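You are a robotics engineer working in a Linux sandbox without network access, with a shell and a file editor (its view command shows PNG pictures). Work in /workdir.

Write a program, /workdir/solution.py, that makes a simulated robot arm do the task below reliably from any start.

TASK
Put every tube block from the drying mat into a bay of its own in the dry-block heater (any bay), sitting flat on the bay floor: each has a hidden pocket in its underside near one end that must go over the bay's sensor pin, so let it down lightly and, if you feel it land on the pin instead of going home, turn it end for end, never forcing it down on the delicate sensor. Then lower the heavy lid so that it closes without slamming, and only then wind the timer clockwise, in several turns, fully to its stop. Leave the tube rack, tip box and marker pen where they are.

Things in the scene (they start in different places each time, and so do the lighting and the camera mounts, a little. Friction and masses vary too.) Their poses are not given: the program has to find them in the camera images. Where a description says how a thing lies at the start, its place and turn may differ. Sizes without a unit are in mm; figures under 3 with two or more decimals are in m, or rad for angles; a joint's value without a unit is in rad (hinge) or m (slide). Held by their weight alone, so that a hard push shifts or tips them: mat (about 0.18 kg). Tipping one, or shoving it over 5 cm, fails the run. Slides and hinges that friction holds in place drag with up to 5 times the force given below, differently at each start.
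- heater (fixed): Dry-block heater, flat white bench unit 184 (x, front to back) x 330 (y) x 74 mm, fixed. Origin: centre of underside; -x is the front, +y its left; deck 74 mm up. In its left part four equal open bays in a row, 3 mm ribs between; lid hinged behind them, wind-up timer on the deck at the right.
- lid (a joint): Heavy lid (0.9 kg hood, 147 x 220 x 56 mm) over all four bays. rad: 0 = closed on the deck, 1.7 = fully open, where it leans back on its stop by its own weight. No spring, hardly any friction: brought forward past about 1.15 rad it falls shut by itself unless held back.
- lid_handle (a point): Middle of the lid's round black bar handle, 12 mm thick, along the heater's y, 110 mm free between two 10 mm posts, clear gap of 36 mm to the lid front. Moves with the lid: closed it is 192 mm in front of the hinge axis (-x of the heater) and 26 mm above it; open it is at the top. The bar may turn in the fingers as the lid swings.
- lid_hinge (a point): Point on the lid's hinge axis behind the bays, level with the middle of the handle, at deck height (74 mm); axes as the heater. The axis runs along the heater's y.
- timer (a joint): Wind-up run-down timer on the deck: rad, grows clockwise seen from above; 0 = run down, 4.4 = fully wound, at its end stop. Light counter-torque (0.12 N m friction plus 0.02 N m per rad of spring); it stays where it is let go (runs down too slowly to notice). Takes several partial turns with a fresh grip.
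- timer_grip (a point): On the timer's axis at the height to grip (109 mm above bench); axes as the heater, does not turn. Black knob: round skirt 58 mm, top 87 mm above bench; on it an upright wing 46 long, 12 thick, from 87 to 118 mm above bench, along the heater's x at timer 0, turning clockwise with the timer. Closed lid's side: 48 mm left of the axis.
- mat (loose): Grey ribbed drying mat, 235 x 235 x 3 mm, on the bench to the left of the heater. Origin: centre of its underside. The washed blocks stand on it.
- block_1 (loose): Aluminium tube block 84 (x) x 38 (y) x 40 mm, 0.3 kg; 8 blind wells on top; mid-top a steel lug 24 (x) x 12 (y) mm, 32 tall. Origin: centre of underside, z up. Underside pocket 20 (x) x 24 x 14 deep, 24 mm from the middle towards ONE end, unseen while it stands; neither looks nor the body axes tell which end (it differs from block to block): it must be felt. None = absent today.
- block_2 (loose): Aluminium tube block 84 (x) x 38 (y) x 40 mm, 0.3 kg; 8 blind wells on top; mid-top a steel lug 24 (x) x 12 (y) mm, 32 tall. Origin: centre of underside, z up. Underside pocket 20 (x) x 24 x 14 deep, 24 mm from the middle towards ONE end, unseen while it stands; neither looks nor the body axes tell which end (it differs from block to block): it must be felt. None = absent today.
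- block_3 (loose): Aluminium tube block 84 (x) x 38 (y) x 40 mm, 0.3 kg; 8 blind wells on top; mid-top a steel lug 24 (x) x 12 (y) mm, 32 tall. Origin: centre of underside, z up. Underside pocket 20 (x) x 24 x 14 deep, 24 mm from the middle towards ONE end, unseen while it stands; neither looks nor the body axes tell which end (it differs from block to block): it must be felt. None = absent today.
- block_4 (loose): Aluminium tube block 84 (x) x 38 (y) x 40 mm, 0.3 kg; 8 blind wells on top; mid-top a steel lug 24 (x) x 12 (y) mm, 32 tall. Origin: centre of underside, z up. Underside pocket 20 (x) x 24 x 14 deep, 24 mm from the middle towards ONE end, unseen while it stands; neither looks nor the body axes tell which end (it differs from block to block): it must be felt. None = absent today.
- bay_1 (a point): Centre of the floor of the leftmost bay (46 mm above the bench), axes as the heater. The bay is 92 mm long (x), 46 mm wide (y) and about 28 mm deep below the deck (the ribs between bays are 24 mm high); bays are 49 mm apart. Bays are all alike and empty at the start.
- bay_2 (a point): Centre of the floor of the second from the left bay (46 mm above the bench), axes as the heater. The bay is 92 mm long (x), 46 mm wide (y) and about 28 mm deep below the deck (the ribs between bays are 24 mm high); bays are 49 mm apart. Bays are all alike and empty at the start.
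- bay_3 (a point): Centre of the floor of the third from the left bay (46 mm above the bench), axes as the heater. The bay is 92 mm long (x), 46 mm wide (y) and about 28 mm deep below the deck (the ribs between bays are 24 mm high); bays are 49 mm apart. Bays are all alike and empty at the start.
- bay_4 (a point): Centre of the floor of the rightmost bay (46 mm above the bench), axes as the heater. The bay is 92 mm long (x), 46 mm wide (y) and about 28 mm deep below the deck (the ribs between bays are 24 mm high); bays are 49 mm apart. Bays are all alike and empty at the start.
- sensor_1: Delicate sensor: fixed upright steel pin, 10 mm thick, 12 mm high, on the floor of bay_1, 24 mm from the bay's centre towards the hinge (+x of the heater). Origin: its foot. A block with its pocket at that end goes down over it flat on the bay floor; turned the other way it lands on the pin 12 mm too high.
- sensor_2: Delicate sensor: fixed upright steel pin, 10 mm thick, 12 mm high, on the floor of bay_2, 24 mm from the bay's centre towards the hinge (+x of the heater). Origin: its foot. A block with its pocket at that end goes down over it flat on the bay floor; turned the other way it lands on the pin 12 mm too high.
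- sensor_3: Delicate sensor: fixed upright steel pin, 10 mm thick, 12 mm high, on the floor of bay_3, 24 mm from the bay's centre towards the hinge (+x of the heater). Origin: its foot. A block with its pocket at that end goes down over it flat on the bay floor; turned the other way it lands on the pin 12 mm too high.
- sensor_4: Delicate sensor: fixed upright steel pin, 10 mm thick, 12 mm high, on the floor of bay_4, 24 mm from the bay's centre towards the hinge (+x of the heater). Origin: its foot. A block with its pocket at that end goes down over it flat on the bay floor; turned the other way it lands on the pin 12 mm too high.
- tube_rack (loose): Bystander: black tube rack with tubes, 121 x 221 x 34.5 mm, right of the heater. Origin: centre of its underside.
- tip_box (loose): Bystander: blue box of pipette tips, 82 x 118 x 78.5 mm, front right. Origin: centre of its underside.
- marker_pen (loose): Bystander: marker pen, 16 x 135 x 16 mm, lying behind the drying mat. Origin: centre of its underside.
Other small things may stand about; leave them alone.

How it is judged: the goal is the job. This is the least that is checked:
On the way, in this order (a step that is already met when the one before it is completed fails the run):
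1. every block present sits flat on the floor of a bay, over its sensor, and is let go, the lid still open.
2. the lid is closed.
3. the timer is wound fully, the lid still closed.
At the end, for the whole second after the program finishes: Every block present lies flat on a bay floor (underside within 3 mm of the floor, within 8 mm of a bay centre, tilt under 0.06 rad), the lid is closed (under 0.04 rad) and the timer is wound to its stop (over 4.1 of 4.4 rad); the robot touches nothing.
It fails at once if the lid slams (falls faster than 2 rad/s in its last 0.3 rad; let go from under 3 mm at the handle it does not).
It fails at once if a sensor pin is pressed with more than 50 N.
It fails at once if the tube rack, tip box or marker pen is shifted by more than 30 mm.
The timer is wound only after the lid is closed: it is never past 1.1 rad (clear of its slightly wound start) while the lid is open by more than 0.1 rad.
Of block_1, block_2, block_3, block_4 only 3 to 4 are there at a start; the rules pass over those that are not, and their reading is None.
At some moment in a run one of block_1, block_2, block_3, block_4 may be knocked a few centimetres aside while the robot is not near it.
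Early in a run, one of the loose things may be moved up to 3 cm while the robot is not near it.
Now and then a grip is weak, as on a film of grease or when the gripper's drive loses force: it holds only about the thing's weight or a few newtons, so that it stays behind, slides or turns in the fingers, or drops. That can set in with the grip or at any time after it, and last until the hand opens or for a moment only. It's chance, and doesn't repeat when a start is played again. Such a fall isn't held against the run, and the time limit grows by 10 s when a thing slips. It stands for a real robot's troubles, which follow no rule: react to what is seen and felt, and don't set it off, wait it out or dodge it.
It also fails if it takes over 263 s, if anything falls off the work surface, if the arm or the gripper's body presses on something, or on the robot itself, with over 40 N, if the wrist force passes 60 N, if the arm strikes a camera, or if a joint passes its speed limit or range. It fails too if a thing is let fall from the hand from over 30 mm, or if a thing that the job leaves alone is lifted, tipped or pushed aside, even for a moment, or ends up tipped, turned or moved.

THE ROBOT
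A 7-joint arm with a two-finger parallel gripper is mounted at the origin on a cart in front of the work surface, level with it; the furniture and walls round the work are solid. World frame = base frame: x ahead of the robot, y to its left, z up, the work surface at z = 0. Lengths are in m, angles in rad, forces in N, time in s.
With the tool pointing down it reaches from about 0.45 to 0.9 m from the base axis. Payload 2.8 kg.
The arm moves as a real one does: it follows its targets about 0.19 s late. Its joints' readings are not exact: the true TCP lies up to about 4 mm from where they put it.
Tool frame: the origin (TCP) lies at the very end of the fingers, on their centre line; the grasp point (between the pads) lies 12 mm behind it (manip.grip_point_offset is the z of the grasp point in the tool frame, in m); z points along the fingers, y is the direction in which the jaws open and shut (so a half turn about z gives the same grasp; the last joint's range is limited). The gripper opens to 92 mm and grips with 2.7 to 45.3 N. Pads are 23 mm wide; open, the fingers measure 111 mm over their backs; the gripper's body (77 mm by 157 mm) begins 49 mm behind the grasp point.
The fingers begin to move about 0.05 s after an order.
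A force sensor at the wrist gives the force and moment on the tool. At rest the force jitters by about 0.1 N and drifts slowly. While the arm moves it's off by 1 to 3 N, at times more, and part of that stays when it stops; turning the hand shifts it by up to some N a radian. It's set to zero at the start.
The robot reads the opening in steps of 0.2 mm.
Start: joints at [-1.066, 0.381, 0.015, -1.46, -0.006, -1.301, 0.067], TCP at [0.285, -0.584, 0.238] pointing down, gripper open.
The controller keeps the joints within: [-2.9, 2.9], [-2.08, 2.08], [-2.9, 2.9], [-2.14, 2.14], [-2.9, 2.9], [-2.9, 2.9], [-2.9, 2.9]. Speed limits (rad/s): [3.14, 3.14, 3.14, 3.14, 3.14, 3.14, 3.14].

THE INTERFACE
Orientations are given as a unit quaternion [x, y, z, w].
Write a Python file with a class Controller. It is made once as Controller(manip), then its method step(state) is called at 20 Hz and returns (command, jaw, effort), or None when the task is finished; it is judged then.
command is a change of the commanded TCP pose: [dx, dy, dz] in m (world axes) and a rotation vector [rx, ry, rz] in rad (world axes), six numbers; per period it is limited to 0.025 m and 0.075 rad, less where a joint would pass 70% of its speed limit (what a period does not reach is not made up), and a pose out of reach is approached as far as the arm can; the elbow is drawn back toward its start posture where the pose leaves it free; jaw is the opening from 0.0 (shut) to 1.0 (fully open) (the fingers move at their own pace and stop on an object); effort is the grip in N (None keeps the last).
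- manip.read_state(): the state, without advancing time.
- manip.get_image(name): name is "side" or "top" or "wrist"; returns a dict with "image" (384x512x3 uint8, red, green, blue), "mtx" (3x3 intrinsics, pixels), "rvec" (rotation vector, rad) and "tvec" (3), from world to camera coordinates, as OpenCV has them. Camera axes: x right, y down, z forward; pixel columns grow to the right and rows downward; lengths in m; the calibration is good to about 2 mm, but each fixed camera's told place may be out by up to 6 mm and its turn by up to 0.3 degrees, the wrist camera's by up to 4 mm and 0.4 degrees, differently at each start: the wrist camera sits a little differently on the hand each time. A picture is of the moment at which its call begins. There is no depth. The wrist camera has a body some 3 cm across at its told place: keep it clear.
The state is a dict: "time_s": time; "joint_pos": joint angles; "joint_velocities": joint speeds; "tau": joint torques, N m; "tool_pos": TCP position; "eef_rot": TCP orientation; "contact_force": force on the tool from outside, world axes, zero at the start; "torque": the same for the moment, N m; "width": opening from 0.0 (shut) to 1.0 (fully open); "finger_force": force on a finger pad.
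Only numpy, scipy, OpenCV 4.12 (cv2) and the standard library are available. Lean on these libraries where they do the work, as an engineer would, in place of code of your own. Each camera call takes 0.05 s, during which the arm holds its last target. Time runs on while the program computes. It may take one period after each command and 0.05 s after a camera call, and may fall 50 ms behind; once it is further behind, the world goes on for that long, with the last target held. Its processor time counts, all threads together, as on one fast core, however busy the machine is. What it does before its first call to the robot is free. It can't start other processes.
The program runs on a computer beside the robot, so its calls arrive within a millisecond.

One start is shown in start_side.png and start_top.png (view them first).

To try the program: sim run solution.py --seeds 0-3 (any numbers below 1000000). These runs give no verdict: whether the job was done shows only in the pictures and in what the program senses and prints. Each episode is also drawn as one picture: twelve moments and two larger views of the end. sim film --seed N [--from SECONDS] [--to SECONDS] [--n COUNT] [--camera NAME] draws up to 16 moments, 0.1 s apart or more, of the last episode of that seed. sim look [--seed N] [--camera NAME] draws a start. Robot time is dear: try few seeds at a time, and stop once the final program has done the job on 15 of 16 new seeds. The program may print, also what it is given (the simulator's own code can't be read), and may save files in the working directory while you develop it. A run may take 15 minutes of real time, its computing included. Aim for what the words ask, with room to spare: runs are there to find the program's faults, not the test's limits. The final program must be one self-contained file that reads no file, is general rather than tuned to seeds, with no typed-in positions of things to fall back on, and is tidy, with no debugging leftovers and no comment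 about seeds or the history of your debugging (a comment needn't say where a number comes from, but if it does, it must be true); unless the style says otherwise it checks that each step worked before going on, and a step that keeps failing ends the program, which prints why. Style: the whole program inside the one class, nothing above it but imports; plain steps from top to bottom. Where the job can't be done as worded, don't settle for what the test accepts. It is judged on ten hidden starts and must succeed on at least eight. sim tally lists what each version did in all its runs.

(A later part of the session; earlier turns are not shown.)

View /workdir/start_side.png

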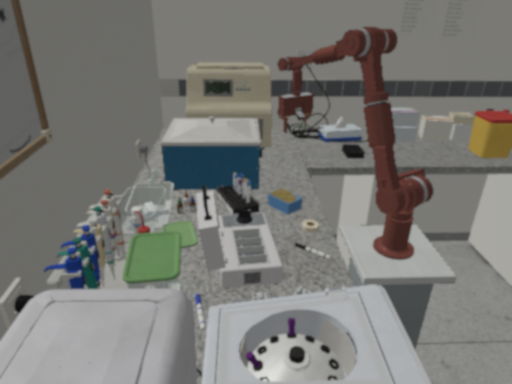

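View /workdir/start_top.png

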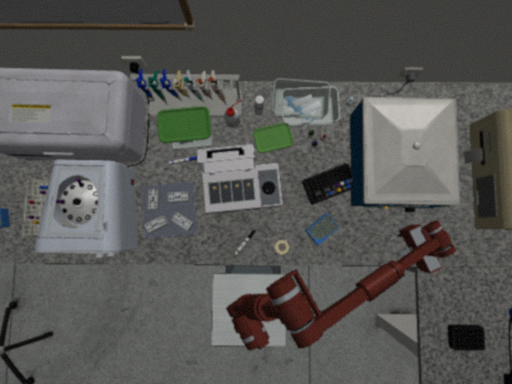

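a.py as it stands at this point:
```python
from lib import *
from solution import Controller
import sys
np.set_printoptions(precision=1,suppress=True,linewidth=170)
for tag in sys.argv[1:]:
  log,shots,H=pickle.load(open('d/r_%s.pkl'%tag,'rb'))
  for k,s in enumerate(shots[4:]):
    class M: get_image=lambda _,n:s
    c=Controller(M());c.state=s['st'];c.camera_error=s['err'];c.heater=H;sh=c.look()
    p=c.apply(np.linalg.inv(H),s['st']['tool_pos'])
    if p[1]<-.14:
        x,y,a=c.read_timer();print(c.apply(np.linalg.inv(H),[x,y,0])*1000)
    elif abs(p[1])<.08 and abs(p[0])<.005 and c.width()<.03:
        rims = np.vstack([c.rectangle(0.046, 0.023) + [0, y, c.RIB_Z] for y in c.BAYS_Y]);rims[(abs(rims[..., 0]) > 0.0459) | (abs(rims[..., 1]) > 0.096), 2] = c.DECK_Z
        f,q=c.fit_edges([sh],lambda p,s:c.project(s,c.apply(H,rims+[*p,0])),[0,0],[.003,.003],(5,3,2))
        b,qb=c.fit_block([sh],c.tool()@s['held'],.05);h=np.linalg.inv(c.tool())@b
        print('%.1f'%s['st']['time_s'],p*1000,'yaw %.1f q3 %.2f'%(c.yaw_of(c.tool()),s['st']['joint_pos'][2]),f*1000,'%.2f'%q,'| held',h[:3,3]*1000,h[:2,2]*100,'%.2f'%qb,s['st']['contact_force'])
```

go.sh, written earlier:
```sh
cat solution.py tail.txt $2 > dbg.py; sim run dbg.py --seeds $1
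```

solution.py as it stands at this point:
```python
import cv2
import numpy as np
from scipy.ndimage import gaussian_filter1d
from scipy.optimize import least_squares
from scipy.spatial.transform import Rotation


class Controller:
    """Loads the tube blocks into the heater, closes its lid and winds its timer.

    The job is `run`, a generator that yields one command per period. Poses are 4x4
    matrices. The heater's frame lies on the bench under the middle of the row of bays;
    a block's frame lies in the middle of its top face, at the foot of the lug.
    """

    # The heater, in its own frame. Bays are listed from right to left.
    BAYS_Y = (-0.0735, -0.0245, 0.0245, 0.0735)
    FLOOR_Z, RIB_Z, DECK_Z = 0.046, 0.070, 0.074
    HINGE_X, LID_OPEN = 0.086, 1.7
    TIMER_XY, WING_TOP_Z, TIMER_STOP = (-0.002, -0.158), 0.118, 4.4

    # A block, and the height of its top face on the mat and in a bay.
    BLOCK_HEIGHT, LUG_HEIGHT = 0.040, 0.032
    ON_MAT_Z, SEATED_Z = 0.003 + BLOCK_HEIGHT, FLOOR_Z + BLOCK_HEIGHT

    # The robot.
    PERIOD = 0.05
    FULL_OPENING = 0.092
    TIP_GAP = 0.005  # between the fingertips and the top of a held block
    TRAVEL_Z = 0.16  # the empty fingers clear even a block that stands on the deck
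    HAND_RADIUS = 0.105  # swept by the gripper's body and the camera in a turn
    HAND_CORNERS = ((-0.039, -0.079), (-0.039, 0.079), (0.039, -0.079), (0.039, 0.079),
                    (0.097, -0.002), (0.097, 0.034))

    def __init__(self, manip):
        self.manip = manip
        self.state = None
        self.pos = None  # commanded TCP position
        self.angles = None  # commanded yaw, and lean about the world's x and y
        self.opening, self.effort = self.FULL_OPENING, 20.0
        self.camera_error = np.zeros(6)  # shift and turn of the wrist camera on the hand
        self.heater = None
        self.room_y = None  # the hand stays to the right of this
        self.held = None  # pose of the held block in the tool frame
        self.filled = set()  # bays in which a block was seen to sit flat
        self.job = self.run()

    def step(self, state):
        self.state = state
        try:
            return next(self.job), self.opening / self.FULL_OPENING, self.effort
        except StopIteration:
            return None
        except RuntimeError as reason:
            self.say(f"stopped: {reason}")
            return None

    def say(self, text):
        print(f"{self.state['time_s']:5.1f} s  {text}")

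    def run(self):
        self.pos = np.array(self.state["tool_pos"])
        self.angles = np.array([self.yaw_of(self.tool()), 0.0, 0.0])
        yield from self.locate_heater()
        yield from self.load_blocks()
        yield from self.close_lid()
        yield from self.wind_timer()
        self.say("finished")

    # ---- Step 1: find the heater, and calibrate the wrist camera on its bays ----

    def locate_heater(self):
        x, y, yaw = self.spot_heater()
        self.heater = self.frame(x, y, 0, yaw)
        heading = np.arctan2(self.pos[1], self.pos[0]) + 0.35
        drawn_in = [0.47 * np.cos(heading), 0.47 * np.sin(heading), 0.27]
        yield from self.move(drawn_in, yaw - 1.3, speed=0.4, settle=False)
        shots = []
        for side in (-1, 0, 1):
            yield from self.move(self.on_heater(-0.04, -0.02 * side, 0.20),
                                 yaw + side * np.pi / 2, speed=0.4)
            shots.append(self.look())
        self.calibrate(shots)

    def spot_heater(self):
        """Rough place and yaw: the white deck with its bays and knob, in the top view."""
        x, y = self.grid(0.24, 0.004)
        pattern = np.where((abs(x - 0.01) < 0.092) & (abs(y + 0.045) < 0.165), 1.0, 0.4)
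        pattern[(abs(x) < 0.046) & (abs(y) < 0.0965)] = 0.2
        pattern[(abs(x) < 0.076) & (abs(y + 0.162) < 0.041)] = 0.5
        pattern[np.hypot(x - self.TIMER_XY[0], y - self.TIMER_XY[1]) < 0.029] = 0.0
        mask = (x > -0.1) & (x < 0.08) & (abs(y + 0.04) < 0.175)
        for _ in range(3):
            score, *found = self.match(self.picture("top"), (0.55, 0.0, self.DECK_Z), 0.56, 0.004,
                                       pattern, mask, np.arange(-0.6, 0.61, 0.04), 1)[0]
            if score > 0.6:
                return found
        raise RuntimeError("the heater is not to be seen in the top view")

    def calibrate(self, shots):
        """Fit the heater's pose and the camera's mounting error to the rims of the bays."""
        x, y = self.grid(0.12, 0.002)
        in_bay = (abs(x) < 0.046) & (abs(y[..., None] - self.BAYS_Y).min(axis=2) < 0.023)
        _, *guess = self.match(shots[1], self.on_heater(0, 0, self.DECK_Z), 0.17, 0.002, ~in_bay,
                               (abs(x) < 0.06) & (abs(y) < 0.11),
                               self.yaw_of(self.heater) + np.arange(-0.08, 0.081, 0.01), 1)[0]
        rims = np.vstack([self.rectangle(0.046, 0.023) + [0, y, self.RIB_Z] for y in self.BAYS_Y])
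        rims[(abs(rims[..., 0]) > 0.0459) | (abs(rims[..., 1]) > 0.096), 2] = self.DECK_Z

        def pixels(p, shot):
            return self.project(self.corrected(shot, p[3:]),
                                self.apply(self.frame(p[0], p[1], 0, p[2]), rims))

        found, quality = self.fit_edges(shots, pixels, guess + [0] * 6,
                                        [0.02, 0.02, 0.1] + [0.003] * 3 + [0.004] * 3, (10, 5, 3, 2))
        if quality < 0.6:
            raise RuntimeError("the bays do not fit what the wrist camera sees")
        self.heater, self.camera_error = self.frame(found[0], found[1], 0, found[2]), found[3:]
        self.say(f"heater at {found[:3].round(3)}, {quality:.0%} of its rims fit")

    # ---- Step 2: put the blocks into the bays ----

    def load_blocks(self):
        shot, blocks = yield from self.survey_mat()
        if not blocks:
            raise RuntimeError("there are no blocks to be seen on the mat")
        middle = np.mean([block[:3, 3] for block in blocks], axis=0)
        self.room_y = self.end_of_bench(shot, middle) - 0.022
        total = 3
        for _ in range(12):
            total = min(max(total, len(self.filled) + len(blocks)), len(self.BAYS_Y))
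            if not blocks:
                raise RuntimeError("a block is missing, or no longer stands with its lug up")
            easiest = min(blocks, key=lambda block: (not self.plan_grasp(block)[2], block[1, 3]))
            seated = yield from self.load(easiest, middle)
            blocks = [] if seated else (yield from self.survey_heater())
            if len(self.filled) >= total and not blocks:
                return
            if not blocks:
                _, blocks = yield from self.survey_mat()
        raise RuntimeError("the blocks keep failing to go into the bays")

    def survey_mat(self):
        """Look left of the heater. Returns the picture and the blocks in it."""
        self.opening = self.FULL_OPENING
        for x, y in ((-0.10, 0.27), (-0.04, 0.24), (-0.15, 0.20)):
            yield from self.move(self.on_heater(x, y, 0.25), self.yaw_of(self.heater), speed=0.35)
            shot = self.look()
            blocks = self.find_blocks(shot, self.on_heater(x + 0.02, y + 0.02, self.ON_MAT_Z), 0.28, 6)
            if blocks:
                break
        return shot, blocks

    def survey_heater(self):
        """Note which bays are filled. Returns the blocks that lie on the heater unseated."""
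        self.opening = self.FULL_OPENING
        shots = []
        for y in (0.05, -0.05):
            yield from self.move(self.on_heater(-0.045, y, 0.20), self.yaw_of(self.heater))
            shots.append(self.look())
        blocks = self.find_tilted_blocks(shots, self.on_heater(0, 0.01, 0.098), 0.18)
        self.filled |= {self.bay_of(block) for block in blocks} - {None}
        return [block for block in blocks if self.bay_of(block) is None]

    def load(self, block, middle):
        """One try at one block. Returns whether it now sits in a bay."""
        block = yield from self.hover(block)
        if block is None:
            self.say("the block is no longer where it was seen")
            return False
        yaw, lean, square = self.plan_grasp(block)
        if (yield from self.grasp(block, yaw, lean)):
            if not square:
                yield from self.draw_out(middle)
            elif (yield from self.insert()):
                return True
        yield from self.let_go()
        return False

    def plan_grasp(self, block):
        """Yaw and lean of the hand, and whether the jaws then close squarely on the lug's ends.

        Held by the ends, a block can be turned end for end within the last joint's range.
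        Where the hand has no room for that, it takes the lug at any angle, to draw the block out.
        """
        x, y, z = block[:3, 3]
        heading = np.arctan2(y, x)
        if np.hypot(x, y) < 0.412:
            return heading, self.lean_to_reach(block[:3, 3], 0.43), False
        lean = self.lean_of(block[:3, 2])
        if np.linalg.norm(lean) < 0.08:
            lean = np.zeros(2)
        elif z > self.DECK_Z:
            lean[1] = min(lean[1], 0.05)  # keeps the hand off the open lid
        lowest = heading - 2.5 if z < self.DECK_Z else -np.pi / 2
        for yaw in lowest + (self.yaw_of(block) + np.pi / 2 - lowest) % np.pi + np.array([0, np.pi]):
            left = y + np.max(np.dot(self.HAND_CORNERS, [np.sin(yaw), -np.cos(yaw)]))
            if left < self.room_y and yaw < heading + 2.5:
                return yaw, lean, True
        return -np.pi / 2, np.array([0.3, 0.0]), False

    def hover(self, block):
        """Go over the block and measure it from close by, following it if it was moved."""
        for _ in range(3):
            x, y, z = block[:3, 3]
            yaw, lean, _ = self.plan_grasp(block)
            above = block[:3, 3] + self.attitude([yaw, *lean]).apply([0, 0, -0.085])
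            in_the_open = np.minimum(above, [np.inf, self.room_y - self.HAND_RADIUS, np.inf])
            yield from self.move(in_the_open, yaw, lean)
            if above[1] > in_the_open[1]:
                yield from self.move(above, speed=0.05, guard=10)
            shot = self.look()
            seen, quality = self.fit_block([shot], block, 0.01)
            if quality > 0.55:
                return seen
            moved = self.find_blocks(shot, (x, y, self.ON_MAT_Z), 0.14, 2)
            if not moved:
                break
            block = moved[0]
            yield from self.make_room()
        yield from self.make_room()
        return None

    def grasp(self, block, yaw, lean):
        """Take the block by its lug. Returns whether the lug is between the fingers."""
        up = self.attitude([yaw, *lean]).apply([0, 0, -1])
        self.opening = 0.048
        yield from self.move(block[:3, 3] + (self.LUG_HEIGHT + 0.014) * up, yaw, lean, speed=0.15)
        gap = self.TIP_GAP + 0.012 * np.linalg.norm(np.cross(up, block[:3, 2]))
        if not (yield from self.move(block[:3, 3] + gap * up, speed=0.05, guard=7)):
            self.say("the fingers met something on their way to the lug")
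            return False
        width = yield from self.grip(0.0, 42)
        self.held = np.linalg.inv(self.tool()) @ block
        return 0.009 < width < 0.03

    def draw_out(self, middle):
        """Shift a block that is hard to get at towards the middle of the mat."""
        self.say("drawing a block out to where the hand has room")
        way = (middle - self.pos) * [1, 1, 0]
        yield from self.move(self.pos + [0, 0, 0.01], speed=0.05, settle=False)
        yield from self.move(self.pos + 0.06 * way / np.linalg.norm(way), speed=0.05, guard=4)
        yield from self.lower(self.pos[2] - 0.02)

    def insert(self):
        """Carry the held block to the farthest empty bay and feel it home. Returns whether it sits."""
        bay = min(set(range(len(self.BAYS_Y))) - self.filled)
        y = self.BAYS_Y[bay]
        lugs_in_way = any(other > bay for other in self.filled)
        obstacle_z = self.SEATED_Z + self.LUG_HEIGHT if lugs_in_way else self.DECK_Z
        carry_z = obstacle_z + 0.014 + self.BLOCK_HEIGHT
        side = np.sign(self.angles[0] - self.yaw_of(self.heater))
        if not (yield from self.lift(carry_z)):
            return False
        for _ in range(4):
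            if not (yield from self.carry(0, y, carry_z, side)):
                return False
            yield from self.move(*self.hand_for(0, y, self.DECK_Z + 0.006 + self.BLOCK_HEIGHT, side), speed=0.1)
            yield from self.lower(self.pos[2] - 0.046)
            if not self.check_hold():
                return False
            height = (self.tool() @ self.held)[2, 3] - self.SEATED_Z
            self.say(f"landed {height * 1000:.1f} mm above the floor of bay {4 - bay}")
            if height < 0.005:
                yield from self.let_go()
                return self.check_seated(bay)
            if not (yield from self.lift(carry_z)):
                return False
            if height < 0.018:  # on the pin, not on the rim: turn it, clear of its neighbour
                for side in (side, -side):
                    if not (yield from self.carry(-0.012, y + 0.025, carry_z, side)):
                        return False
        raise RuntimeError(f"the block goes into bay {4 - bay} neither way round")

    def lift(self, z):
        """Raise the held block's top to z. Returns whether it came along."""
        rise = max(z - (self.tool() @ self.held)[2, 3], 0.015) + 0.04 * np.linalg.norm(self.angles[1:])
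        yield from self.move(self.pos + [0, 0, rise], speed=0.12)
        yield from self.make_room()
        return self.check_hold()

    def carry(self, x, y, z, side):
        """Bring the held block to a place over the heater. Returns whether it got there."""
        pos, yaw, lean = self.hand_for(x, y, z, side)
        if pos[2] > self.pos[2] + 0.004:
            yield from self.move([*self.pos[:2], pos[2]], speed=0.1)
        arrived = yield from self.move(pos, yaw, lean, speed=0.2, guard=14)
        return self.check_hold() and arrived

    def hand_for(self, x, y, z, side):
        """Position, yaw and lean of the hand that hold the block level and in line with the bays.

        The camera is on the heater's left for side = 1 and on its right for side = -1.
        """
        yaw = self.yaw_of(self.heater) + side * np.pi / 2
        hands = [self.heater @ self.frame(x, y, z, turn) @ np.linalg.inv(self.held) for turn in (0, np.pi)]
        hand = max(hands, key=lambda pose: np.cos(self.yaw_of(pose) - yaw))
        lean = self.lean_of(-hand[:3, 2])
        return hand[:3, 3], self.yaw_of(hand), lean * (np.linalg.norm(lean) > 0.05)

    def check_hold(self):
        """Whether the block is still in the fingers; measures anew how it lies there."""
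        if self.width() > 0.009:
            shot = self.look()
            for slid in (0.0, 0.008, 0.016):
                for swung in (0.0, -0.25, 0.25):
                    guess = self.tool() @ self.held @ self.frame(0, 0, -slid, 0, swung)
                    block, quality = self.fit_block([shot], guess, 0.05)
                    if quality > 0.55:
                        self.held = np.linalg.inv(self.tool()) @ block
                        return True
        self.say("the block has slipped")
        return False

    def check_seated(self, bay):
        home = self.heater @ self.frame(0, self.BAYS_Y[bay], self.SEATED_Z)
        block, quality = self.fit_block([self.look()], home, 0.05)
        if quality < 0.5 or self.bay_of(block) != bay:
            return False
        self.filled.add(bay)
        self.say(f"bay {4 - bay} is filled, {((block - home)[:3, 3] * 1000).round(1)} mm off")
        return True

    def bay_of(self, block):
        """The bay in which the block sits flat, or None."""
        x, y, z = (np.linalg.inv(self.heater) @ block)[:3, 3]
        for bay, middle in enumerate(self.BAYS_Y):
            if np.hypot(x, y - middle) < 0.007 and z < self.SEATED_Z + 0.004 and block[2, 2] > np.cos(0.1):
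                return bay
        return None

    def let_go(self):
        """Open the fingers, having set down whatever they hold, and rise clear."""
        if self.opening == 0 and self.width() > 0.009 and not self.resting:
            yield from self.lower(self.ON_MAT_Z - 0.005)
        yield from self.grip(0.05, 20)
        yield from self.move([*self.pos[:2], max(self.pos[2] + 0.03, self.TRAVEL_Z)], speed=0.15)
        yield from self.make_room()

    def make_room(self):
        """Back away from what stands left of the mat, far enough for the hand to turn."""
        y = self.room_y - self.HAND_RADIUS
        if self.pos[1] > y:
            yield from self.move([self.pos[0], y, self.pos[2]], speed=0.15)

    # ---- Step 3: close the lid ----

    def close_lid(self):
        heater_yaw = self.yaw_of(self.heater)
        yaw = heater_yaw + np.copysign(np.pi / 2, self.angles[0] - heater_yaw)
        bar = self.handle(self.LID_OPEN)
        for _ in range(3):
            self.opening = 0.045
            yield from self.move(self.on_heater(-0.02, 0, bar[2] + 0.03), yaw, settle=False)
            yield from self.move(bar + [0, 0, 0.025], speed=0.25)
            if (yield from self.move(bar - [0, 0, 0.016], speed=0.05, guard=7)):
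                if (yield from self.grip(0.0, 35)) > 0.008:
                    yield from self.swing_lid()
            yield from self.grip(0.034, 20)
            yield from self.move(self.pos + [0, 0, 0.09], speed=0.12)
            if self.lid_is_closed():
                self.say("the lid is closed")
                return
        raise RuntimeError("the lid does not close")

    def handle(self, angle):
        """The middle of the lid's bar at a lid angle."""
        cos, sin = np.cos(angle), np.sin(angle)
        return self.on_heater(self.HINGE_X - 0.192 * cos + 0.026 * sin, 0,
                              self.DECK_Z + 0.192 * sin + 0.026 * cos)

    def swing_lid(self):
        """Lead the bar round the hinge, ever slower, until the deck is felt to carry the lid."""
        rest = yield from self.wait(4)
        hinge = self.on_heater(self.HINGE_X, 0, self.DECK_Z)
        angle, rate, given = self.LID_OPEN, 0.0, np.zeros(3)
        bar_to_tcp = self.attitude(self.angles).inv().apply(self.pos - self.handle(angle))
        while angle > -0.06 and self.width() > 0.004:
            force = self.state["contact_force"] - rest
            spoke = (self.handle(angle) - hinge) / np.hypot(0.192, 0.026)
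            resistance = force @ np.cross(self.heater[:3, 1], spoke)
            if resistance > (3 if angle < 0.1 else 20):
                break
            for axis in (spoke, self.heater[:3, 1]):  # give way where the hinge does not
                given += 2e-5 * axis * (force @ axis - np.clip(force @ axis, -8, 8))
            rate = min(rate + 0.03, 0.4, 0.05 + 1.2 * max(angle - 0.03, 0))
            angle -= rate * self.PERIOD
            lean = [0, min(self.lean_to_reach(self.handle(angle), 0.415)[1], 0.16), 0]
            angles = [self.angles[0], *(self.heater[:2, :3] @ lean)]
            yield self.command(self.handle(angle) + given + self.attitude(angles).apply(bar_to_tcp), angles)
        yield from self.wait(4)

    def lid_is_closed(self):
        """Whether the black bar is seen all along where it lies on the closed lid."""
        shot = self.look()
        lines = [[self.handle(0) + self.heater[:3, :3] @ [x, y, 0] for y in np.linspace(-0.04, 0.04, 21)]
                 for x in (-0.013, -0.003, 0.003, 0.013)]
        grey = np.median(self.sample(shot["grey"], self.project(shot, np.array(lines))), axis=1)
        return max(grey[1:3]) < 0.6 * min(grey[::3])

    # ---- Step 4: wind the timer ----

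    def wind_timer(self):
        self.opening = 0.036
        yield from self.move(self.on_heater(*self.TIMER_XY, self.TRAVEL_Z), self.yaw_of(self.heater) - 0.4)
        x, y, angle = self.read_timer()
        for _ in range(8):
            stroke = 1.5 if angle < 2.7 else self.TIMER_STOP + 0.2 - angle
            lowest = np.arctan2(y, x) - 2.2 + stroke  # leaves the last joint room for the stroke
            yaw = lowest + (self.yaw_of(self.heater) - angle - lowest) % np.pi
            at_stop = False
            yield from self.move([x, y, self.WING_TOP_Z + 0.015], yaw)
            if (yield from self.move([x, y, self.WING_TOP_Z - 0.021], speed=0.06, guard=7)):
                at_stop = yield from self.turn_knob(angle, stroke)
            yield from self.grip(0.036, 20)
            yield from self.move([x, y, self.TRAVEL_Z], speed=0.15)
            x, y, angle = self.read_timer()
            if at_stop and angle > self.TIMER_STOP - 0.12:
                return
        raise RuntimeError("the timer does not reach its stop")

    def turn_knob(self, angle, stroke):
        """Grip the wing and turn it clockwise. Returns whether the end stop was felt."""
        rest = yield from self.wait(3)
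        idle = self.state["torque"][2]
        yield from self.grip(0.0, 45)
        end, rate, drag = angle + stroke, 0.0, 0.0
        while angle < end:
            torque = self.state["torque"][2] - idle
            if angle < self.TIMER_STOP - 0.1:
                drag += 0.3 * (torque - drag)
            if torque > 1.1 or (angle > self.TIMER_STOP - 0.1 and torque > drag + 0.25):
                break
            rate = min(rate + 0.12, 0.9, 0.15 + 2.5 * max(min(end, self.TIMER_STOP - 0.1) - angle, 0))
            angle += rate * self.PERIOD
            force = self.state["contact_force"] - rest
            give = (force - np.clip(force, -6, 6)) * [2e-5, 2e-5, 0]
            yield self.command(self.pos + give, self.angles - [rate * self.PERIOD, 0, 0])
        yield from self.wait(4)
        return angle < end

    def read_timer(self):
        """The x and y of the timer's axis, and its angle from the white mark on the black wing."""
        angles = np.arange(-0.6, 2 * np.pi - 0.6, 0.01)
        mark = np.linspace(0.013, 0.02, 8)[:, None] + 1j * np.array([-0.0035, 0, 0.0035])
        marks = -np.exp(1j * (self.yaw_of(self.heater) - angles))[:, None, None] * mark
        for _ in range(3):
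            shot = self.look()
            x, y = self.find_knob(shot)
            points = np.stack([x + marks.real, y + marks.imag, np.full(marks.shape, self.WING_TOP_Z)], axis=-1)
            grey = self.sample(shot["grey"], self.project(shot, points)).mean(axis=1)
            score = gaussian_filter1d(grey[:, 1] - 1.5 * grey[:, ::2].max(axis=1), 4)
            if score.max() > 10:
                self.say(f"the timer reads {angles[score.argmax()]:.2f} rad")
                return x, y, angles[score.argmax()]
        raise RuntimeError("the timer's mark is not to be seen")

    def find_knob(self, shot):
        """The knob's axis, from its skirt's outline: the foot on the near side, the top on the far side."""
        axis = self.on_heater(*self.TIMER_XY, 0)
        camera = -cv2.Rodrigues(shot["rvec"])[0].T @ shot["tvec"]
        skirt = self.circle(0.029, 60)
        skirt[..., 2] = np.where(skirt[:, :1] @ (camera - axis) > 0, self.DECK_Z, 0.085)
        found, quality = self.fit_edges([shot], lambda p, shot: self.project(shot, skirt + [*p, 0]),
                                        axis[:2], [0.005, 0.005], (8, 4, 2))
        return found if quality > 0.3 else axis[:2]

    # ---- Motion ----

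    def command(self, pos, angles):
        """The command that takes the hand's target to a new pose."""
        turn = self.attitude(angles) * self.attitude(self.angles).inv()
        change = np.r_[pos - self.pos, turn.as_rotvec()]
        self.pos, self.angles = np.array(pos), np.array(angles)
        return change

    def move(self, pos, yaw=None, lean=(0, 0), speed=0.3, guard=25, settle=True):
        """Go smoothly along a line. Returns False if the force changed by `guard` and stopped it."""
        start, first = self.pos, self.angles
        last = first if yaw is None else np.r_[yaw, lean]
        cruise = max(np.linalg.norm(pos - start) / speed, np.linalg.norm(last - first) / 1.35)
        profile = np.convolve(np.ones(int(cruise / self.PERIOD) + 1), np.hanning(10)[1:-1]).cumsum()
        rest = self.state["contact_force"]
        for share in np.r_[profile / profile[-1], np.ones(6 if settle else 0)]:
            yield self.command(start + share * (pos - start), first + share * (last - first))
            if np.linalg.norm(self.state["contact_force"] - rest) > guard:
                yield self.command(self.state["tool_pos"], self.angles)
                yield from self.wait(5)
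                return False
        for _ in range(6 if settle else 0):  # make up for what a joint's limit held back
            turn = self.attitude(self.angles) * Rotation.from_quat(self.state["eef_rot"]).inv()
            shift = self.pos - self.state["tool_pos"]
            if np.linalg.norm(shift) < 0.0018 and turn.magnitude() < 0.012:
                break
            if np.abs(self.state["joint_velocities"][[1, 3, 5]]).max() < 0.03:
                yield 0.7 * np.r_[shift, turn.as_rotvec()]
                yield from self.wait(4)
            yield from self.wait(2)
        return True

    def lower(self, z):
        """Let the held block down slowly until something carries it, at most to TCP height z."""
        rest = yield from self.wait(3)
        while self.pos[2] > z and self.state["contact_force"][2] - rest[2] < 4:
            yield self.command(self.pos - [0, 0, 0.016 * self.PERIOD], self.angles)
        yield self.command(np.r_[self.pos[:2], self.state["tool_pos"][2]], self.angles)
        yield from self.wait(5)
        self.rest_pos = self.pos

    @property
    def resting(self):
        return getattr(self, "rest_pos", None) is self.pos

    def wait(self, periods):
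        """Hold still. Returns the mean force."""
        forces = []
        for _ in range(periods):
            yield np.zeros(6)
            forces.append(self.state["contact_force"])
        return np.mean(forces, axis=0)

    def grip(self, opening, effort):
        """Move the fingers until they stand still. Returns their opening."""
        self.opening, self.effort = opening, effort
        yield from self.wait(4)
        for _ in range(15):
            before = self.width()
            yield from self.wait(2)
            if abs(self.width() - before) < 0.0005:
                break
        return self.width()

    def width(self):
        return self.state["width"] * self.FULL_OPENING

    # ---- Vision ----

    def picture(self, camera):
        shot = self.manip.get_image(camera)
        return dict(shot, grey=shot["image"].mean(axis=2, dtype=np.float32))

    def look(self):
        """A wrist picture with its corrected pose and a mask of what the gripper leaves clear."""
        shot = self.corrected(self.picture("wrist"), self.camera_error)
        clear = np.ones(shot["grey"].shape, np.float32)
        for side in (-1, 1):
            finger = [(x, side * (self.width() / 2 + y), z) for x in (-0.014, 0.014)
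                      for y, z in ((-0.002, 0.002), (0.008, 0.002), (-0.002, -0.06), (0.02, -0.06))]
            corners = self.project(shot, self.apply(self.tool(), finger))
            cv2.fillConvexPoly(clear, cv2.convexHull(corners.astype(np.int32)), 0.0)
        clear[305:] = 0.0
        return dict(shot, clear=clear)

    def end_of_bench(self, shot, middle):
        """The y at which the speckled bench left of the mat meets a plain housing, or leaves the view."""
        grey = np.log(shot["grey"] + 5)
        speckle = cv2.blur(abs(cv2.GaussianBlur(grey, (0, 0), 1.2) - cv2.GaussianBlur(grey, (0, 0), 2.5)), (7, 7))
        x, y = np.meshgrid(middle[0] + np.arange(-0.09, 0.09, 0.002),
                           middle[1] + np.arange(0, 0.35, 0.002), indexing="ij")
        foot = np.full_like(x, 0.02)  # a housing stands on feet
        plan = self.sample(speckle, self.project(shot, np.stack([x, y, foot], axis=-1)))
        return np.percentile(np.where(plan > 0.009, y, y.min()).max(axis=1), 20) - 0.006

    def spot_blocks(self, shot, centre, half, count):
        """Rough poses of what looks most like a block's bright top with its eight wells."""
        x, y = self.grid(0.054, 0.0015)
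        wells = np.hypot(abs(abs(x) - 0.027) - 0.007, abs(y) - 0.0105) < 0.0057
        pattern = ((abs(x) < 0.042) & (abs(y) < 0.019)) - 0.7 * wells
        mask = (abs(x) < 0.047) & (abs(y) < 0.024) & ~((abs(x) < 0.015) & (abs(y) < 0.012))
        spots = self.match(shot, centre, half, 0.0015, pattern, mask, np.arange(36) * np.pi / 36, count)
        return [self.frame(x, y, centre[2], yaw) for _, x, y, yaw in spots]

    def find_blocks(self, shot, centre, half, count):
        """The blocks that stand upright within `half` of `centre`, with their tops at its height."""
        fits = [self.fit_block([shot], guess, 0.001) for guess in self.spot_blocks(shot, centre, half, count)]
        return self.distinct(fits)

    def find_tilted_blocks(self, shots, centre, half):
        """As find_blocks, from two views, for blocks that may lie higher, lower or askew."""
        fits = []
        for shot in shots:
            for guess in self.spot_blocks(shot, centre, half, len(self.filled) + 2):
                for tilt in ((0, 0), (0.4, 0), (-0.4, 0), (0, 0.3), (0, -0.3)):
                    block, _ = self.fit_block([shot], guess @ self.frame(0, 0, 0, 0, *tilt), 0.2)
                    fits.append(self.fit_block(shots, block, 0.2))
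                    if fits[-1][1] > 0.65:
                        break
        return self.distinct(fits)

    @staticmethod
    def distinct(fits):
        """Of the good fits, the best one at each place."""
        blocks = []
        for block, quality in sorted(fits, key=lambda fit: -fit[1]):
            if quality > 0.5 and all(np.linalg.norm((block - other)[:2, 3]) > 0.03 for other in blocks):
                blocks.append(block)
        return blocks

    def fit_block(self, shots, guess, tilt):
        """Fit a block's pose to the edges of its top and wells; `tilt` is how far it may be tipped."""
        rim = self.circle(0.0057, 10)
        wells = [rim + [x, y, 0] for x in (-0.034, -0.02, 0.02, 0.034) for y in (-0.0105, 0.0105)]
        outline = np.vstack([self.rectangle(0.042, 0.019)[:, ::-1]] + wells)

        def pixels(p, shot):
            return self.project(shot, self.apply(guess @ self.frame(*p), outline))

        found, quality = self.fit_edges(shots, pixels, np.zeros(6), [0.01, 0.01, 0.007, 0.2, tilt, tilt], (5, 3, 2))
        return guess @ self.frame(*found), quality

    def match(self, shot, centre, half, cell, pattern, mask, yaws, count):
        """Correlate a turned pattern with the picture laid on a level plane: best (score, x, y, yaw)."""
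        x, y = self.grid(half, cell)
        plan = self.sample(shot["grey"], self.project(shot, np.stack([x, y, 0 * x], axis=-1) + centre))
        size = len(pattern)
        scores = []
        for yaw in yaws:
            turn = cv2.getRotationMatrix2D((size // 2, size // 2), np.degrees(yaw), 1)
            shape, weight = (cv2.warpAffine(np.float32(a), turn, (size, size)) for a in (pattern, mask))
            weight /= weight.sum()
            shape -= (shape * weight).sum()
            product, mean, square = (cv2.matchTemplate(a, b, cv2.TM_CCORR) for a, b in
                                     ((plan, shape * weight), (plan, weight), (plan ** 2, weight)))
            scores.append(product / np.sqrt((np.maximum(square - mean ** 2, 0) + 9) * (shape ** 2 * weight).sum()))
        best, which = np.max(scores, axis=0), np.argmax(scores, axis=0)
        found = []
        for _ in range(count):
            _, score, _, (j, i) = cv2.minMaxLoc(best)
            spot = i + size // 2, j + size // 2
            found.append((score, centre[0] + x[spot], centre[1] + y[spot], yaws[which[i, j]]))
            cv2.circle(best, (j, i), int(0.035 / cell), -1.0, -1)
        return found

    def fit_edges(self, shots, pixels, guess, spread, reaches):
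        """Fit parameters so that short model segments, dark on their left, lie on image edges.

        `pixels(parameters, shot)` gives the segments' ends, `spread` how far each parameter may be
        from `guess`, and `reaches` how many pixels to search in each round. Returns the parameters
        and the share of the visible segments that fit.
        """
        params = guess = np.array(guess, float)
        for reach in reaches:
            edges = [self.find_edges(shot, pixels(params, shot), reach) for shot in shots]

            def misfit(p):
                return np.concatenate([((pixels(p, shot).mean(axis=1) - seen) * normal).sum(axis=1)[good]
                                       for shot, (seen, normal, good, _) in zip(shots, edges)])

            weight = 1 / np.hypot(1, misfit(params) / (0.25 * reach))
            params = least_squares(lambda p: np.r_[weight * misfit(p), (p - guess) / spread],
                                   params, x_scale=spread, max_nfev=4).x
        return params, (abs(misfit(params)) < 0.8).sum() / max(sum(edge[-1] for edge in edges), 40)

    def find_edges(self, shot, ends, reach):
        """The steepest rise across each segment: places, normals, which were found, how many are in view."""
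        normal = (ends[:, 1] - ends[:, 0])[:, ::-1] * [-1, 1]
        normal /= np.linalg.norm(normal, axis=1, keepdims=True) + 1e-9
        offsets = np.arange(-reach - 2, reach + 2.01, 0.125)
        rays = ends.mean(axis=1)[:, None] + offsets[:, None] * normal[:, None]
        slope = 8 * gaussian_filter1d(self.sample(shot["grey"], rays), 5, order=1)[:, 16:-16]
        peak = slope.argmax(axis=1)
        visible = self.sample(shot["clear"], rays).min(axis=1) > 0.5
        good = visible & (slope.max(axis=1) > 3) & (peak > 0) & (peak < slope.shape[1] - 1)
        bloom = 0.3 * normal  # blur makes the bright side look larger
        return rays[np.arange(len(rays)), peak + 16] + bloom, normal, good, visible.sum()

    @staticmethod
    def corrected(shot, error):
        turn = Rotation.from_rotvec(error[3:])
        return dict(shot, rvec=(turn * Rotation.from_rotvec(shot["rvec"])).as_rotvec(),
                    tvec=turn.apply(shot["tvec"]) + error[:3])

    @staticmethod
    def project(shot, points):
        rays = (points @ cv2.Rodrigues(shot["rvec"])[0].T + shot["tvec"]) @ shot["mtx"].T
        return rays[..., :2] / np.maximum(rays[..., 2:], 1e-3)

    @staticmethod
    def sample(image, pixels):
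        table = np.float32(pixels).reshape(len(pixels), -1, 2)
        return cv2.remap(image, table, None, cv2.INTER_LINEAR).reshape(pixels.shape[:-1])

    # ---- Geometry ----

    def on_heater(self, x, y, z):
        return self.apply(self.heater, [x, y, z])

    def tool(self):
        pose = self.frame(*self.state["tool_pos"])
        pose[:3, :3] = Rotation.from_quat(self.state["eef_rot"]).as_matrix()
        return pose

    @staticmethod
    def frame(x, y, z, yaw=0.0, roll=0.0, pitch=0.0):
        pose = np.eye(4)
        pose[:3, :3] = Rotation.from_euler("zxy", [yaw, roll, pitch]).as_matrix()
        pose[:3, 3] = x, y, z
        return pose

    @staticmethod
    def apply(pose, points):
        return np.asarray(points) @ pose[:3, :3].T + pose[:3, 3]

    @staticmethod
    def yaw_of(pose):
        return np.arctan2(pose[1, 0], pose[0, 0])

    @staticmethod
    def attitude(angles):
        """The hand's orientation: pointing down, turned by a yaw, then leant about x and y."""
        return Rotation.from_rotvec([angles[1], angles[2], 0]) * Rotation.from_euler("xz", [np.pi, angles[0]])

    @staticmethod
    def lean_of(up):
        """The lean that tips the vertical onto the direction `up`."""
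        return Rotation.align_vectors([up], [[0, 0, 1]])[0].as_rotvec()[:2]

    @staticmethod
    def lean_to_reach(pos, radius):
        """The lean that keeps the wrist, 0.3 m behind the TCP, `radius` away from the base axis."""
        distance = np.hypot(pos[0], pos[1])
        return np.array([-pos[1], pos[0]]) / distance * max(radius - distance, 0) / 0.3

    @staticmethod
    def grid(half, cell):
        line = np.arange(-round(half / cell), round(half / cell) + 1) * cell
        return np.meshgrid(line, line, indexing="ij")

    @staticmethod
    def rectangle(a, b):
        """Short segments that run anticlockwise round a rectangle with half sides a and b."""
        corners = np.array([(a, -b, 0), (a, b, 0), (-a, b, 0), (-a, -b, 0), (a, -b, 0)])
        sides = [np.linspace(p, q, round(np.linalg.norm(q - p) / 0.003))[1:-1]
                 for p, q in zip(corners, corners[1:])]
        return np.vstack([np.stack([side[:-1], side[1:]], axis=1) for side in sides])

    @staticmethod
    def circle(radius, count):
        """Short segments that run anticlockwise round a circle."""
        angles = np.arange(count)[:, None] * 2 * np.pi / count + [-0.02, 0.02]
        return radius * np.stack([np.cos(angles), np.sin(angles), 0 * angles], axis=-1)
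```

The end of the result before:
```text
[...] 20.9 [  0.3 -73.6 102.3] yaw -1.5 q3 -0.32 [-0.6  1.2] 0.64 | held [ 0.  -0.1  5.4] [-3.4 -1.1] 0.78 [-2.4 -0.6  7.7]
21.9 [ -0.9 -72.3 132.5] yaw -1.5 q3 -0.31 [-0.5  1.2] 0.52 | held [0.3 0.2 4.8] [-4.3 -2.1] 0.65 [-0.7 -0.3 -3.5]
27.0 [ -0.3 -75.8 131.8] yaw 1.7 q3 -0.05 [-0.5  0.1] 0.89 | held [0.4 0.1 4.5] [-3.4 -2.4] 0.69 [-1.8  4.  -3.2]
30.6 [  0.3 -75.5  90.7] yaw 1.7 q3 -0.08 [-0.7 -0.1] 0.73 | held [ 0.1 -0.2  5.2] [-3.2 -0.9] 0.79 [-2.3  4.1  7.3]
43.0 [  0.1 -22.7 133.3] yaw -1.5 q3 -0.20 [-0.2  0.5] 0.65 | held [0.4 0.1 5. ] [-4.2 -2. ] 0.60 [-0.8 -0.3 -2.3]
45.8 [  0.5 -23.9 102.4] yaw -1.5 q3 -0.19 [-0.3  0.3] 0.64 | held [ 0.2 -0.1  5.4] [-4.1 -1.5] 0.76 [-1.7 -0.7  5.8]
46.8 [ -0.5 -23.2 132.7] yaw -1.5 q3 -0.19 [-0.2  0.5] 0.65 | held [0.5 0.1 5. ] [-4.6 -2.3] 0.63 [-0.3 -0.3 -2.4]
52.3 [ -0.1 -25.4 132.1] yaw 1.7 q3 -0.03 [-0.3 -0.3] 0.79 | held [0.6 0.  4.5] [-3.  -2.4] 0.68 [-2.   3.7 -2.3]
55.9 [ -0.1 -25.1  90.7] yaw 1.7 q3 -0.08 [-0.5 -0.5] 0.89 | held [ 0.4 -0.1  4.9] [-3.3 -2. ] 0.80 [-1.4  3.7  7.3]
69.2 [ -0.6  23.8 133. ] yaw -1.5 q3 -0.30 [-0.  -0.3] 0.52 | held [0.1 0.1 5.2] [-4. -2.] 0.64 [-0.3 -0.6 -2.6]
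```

```bash
cd /workdir; cat > ed.py <<'E'
s=open('solution.py').read()
def rep(a,b):
    global s
    assert s.count(a)==1,(s.count(a),a)
    s=s.replace(a,b); open('solution.py','w').write(s)
def span(a,b,t):
    global s
    i=s.index(a);j=s.index(b,i);s=s[:i]+t+s[j:]; open('solution.py','w').write(s)
E
python3 - <<'E'
from ed import *
span("    def fit_block(","    def match(",'''    def fit_block(self, shots, guess, tilt):
        """Fit a block's pose to its edges; `tilt` is how far it may be tipped from the guess."""
        views = [dict(shot, outline=self.block_outline(self.apply(np.linalg.inv(guess), self.eye(shot))))
                 for shot in shots]

        def pixels(p, view):
            return self.project(view, self.apply(guess @ self.frame(*p), view["outline"]))

        spread = [0.01, 0.01, 0.007, 0.2, tilt, tilt]
        found, quality = self.fit_edges(views, pixels, np.zeros(6), spread, (5, 3, 2))
        return guess @ self.frame(*found), quality

    def block_outline(self, eye):
        """The edges of a block's top, wells and lug that show from a point in the block's frame."""
        wells = [self.circle(0.0057, 10) + [x, y, 0]
                 for x in (-0.034, -0.02, 0.02, 0.034) for y in (-0.0105, 0.0105)]
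        top = np.vstack([self.rectangle(0.042, 0.019)[:, ::-1], *wells])
        sight = np.linspace(top[:, 0], top[:, 0] + (eye - top[:, 0]) * self.LUG_HEIGHT / eye[2], 8)
        behind_lug = (abs(sight[..., :2]) < (0.013, 0.007)).all(axis=2).any(axis=0)
        lug = self.rectangle(0.0115, 0.0055)[:, ::-1] + [0, 0, self.LUG_HEIGHT - 0.001]
        facing = np.cross(lug[:, 1] - lug[:, 0], eye - lug[:, 0])[:, 2] > 0
        return np.vstack([top[~behind_lug], lug[facing]])

''')
rep('''        camera = -cv2.Rodrigues(shot["rvec"])[0].T @ shot["tvec"]
''','')
rep("(camera - axis)","(self.eye(shot) - axis)")
rep('''    @staticmethod
    def project(''','''    @staticmethod
    def eye(shot):
        return -cv2.Rodrigues(shot["rvec"])[0].T @ shot["tvec"]

    @staticmethod
    def project(''')
rep("(-0.002, -0.158)","(-0.002, -0.157)")
E
python3 a.py 23265 34934 | grep held | cut -d'|' -f2 | cut -c1-50 | paste - -
```

```text
 held [-0.2 -0.   3.7] [-2.5 -1.3] 0.68 [-0.4 -0.4	 held [-0.1 -0.1  3.6] [-2.8 -2.3] 0.72 [-2.   0. 
 held [-0.1 -0.1  3.5] [-3.4 -2.6] 0.68 [-0.4 -0.5	 held [-0.4 -0.2  4.8] [-2.6 -1.4] 0.65 [-1.4  0.7
 held [-0.4 -0.2  4.8] [-3.4 -1.1] 0.76 [-2.7  1. 	 held [-0.5 -0.2  5.2] [-1.2  0.1] 0.65 [-1.2  0.9
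 held [-0.3 -0.2  4.9] [-2.2 -1. ] 0.63 [-2.7  1.5	 held [ 0.1 -0.3  4.6] [-5.1 -2.3] 0.63 [-1.   1.1
 held [ 0.4 -0.1  3.6] [-4.7 -4.1] 0.68 [-0.4 -0.1	 held [ 0.1 -0.1  3.8] [-3.  -3.4] 0.83 [-2.  -0.1
 held [-0.8 -0.1  4.8] [-3. -3.] 0.71 [-0.7 -0.3 -	 held [-0.9 -0.   4.8] [-2.3 -2.6] 0.82 [-1.  -0.3
 held [ 0.1 -0.1  3.4] [-3.7 -1.8] 0.72 [-0.3 -0.6	 held [-0.1 -0.1  3.5] [-2.  -1.8] 0.67 [-2.1  0.2
 held [ 0.1 -0.1  3.5] [-3.1 -2. ] 0.67 [-0.3 -0.3	 held [-0.7 -0.1  5.1] [-1.1 -0. ] 0.67 [-1.2  1.4
 held [-0.5 -0.2  4.8] [-2.3 -1. ] 0.76 [-2.3  1.1	 held [-0.2  0.1  5.4] [-0.6 -0.4] 0.71 [-0.4 -0.5
 held [-0.3 -0.1  5.5] [-0.4 -0.2] 0.80 [-2.4 -0.6	 held [-0.2  0.1  5.4] [-0.4 -0.4] 0.71 [-0.7 -0.3
 held [0.1 0.1 4.9] [-0.5 -1.2] 0.78 [-1.8  4.  -3	 held [-0.2 -0.1  5.4] [-1.  -0.3] 0.85 [-2.3  4.1
 held [-0.   0.1  5.5] [-0.6 -0.3] 0.68 [-0.8 -0.3	 held [-0.1 -0.1  5.7] [-0.8 -0.4] 0.79 [-1.7 -0.7
 held [-0.   0.1  5.6] [-0.7 -0.6] 0.70 [-0.3 -0.3	 held [0.3 0.1 4.9] [-0.9 -1.2] 0.72 [-2.   3.7 -2
 held [ 0.2 -0.   5.1] [-1.  -1.1] 0.88 [-1.4  3.7	 held [-0.3  0.   5.7] [-0.5 -0.5] 0.68 [-0.3 -0.6
```

```bash
cd /workdir; python3 - <<'E'
from ed import *
rep("(np.linalg.norm(lean) > 0.05)","(np.linalg.norm(lean) > 0.08)")
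span('''        if self.width() > 0.009:
            shot = self.look()''','''        self.say("the block has slipped")''','''        if self.width() > 0.009:
            shot, expected = self.look(), self.tool() @ self.held
            fits = [self.fit_block([shot], expected, 0.03)]
            if fits[0][1] < 0.6:
                fits += [self.fit_block([shot], expected @ self.frame(0, 0.018 * swung, -slid, 0, swung), 0.1)
                         for slid in (-0.004, 0.005, 0.012, 0.019) for swung in (-0.2, 0.0, 0.2)]
            block, quality = max(fits, key=lambda fit: fit[1])
            if quality > 0.45:
                self.held = np.linalg.inv(self.tool()) @ block
                return True
''')
E
bash go.sh 1; bash go.sh 3-6
```

```text
seed 1: ran (164.22 s, 4.83 s of it while the program computed)
  peaks (forces smoothed over 0.04 s; joint_speed as a share of its limit): {'wrist_N': 16.3, 'joint_speed': 0.63}
  printed:
    TAG 34934
      6.9 s  heater at [0.482 0.071 0.116], 100% of its rims fit
       wall 0.495 [0.399 0.335 0.042]
     20.9 s  landed 10.7 mm above the floor of bay 4
     30.6 s  landed -0.5 mm above the floor of bay 4
     32.2 s  bay 4 is filled, [-0.1 -0.5 -1.2] mm off
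     45.8 s  landed 11.0 mm above the floor of bay 3
     55.1 s  landed -0.6 mm above the floor of bay 3
     57.1 s  bay 3 is filled, [-0.1  1.  -0.3] mm off
     73.3 s  landed -0.4 mm above the floor of bay 2
     74.9 s  bay 2 is filled, [ 0.4 -0.4 -0.1] mm off
     83.8 s  drawing a block out to where the hand has room
    101.4 s     held [2.1 0.4 2.7] [-0.11 -0.02 -0.99]
    102.6 s  the block has slipped
    124.9 s  landed -0.7 mm above the floor of bay 1
    126.5 s  bay 1 is filled, [ 0.3  0.2 -1.2] mm off
    137.1 s     lid [ -2.8   0.1 -14.8] q [ 0.67  0.17 -0.44 -2.13  0.11 -0.97  1.62] w 0.0115
    139.0 s  the lid is closed
    140.6 s  the timer reads 0.57 rad
    147.1 s  the timer reads 2.06 rad
    156.2 s  the timer reads 3.56 rad
    162.8 s  the timer reads 4.40 rad
    162.8 s  finished
seed 1 drawn, picture: /workdir/pics/film_13_1.png
1 run
seed 3: ran (148.0 s, 2.85 s of it while the program computed)
  peaks (forces smoothed over 0.04 s; joint_speed as a share of its limit): {'wrist_N': 15.66, 'joint_speed': 0.6}
  printed:
    TAG 33415
      7.0 s  heater at [ 0.51  -0.022  0.034], 99% of its rims fit
       wall 0.502 [0.429 0.302 0.044]
     21.6 s  landed 0.1 mm above the floor of bay 4
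     23.2 s  bay 4 is filled, [ 0.6 -0.4  0.7] mm off
     37.7 s  landed -0.2 mm above the floor of bay 3
     39.6 s  bay 3 is filled, [ 0.3 -0.4  0.4] mm off
     53.0 s  landed 11.6 mm above the floor of bay 2
     62.4 s  landed -0.1 mm above the floor of bay 2
     64.3 s  bay 2 is filled, [ 0.4 -0.3  0.1] mm off
     72.9 s  drawing a block out to where the hand has room
     97.6 s  landed 11.2 mm above the floor of bay 1
    107.0 s  landed -0.5 mm above the floor of bay 1
    108.6 s  bay 1 is filled, [ 0.4  0.3 -0.3] mm off
    120.0 s     lid [ -2.2   0.4 -20.5] q [ 0.44  0.18 -0.43 -2.13  0.1  -0.89 -1.65] w 0.0115
    121.8 s  the lid is closed
    124.0 s  the timer reads 0.41 rad
    130.4 s  the timer reads 1.90 rad
    139.8 s  the timer reads 3.41 rad
    146.6 s  the timer reads 4.41 rad
    146.6 s  finished
seed 4: ran (110.52 s, 0.72 s of it while the program computed)
  peaks (forces smoothed over 0.04 s; joint_speed as a share of its limit): {'wrist_N': 13.75, 'joint_speed': 0.62}
  printed:
    TAG 29833
      7.1 s  heater at [ 0.531 -0.005 -0.074], 100% of its rims fit
       wall 0.505 [0.46  0.315 0.043]
     20.4 s  landed 10.6 mm above the floor of bay 4
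     30.1 s  landed -0.9 mm above the floor of bay 4
     31.7 s  bay 4 is filled, [-0.1  0.2 -2.1] mm off
     46.2 s  landed -0.3 mm above the floor of bay 3
     47.8 s  bay 3 is filled, [ 0.8 -0.3 -0.2] mm off
     57.9 s     held [ 0.8 -0.3 11.1] [-0.01  0.01 -1.  ]
     60.8 s  landed 11.4 mm above the floor of bay 2
     70.2 s  landed -0.4 mm above the floor of bay 2
     71.7 s  bay 2 is filled, [ 0.3 -0.4 -0.7] mm off
     82.7 s     lid [ -1.4   0.4 -17.3] q [ 0.36  0.16 -0.27 -2.13  0.06 -0.86  1.7 ] w 0.0115
     84.5 s  the lid is closed
     86.1 s  the timer reads 0.12 rad
     92.7 s  the timer reads 1.61 rad
    102.1 s  the timer reads 3.11 rad
    109.2 s  the timer reads 4.41 rad
    109.2 s  finished
seed 5: ran (154.71 s, 4.26 s of it while the program computed)
  peaks (forces smoothed over 0.04 s; joint_speed as a share of its limit): {'wrist_N': 17.59, 'joint_speed': 0.63}
  printed:
    TAG 31971
      6.9 s  heater at [ 0.496  0.055 -0.034], 99% of its rims fit
       wall 0.499 [0.389 0.333 0.042]
     20.8 s  landed -0.7 mm above the floor of bay 4
     22.4 s  bay 4 is filled, [ 0.  -0.9 -2.2] mm off
     33.0 s     held [-1.3  0.   5.3] [ 0.    0.01 -1.  ]
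     36.7 s  landed -0.5 mm above the floor of bay 3
     39.0 s  bay 3 is filled, [ 0.5 -0.6 -0. ] mm off
     52.9 s  landed 10.6 mm above the floor of bay 2
     62.3 s  landed -0.6 mm above the floor of bay 2
     63.9 s  bay 2 is filled, [-0.1 -0.4 -1.6] mm off
     71.8 s  the block has slipped
     85.7 s  the block has slipped
    104.0 s  landed 10.7 mm above the floor of bay 1
    113.3 s  landed -0.6 mm above the floor of bay 1
    114.9 s  bay 1 is filled, [-0.1  0.2 -1.1] mm off
    126.1 s     lid [ -2.6  -0.3 -20.6] q [ 0.65  0.18 -0.44 -2.13  0.12 -0.92 -1.39] w 0.0115
    127.9 s  the lid is closed
    130.1 s  the timer reads -0.01 rad
    136.8 s  the timer reads 1.49 rad
    145.9 s  the timer reads 3.00 rad
    153.4 s  the timer reads 4.40 rad
    153.4 s  finished
seed 6: ran (112.98 s, 0.73 s of it while the program computed)
  peaks (forces smoothed over 0.04 s; joint_speed as a share of its limit): {'wrist_N': 15.49, 'joint_speed': 0.62}
  printed:
    TAG 59979
      6.8 s  heater at [ 0.48  -0.071 -0.01 ], 99% of its rims fit
       wall 0.501 [0.428 0.265 0.043]
     19.9 s  landed 11.2 mm above the floor of bay 4
     29.3 s  landed -0.3 mm above the floor of bay 4
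     31.3 s  bay 4 is filled, [ 0.7 -0.4  0.2] mm off
     42.8 s     held [-0.4  0.1  7.2] [-0.    0.01 -1.  ]
     45.6 s  landed 11.1 mm above the floor of bay 3
     55.0 s  landed -0.4 mm above the floor of bay 3
     56.6 s  bay 3 is filled, [ 1.  -0.9  0.2] mm off
     72.2 s  landed -0.4 mm above the floor of bay 2
     73.8 s  bay 2 is filled, [ 1.3  0.7 -0.4] mm off
     85.0 s     lid [ -3.7   2.  -21. ] q [ 0.38  0.19 -0.48 -2.13  0.1  -0.96  1.42] w 0.0115
     86.8 s  the lid is closed
     88.8 s  the timer reads 0.25 rad
     95.3 s  the timer reads 1.73 rad
    104.7 s  the timer reads 3.23 rad
    111.6 s  the timer reads 4.41 rad
    111.6 s  finished
seed 3 drawn, picture: /workdir/pics/film_17_3.png
seed 4 drawn, picture: /workdir/pics/film_17_4.png
seed 5 drawn, picture: /workdir/pics/film_17_5.png
seed 6 drawn, picture: /workdir/pics/film_17_6.png
4 run
```

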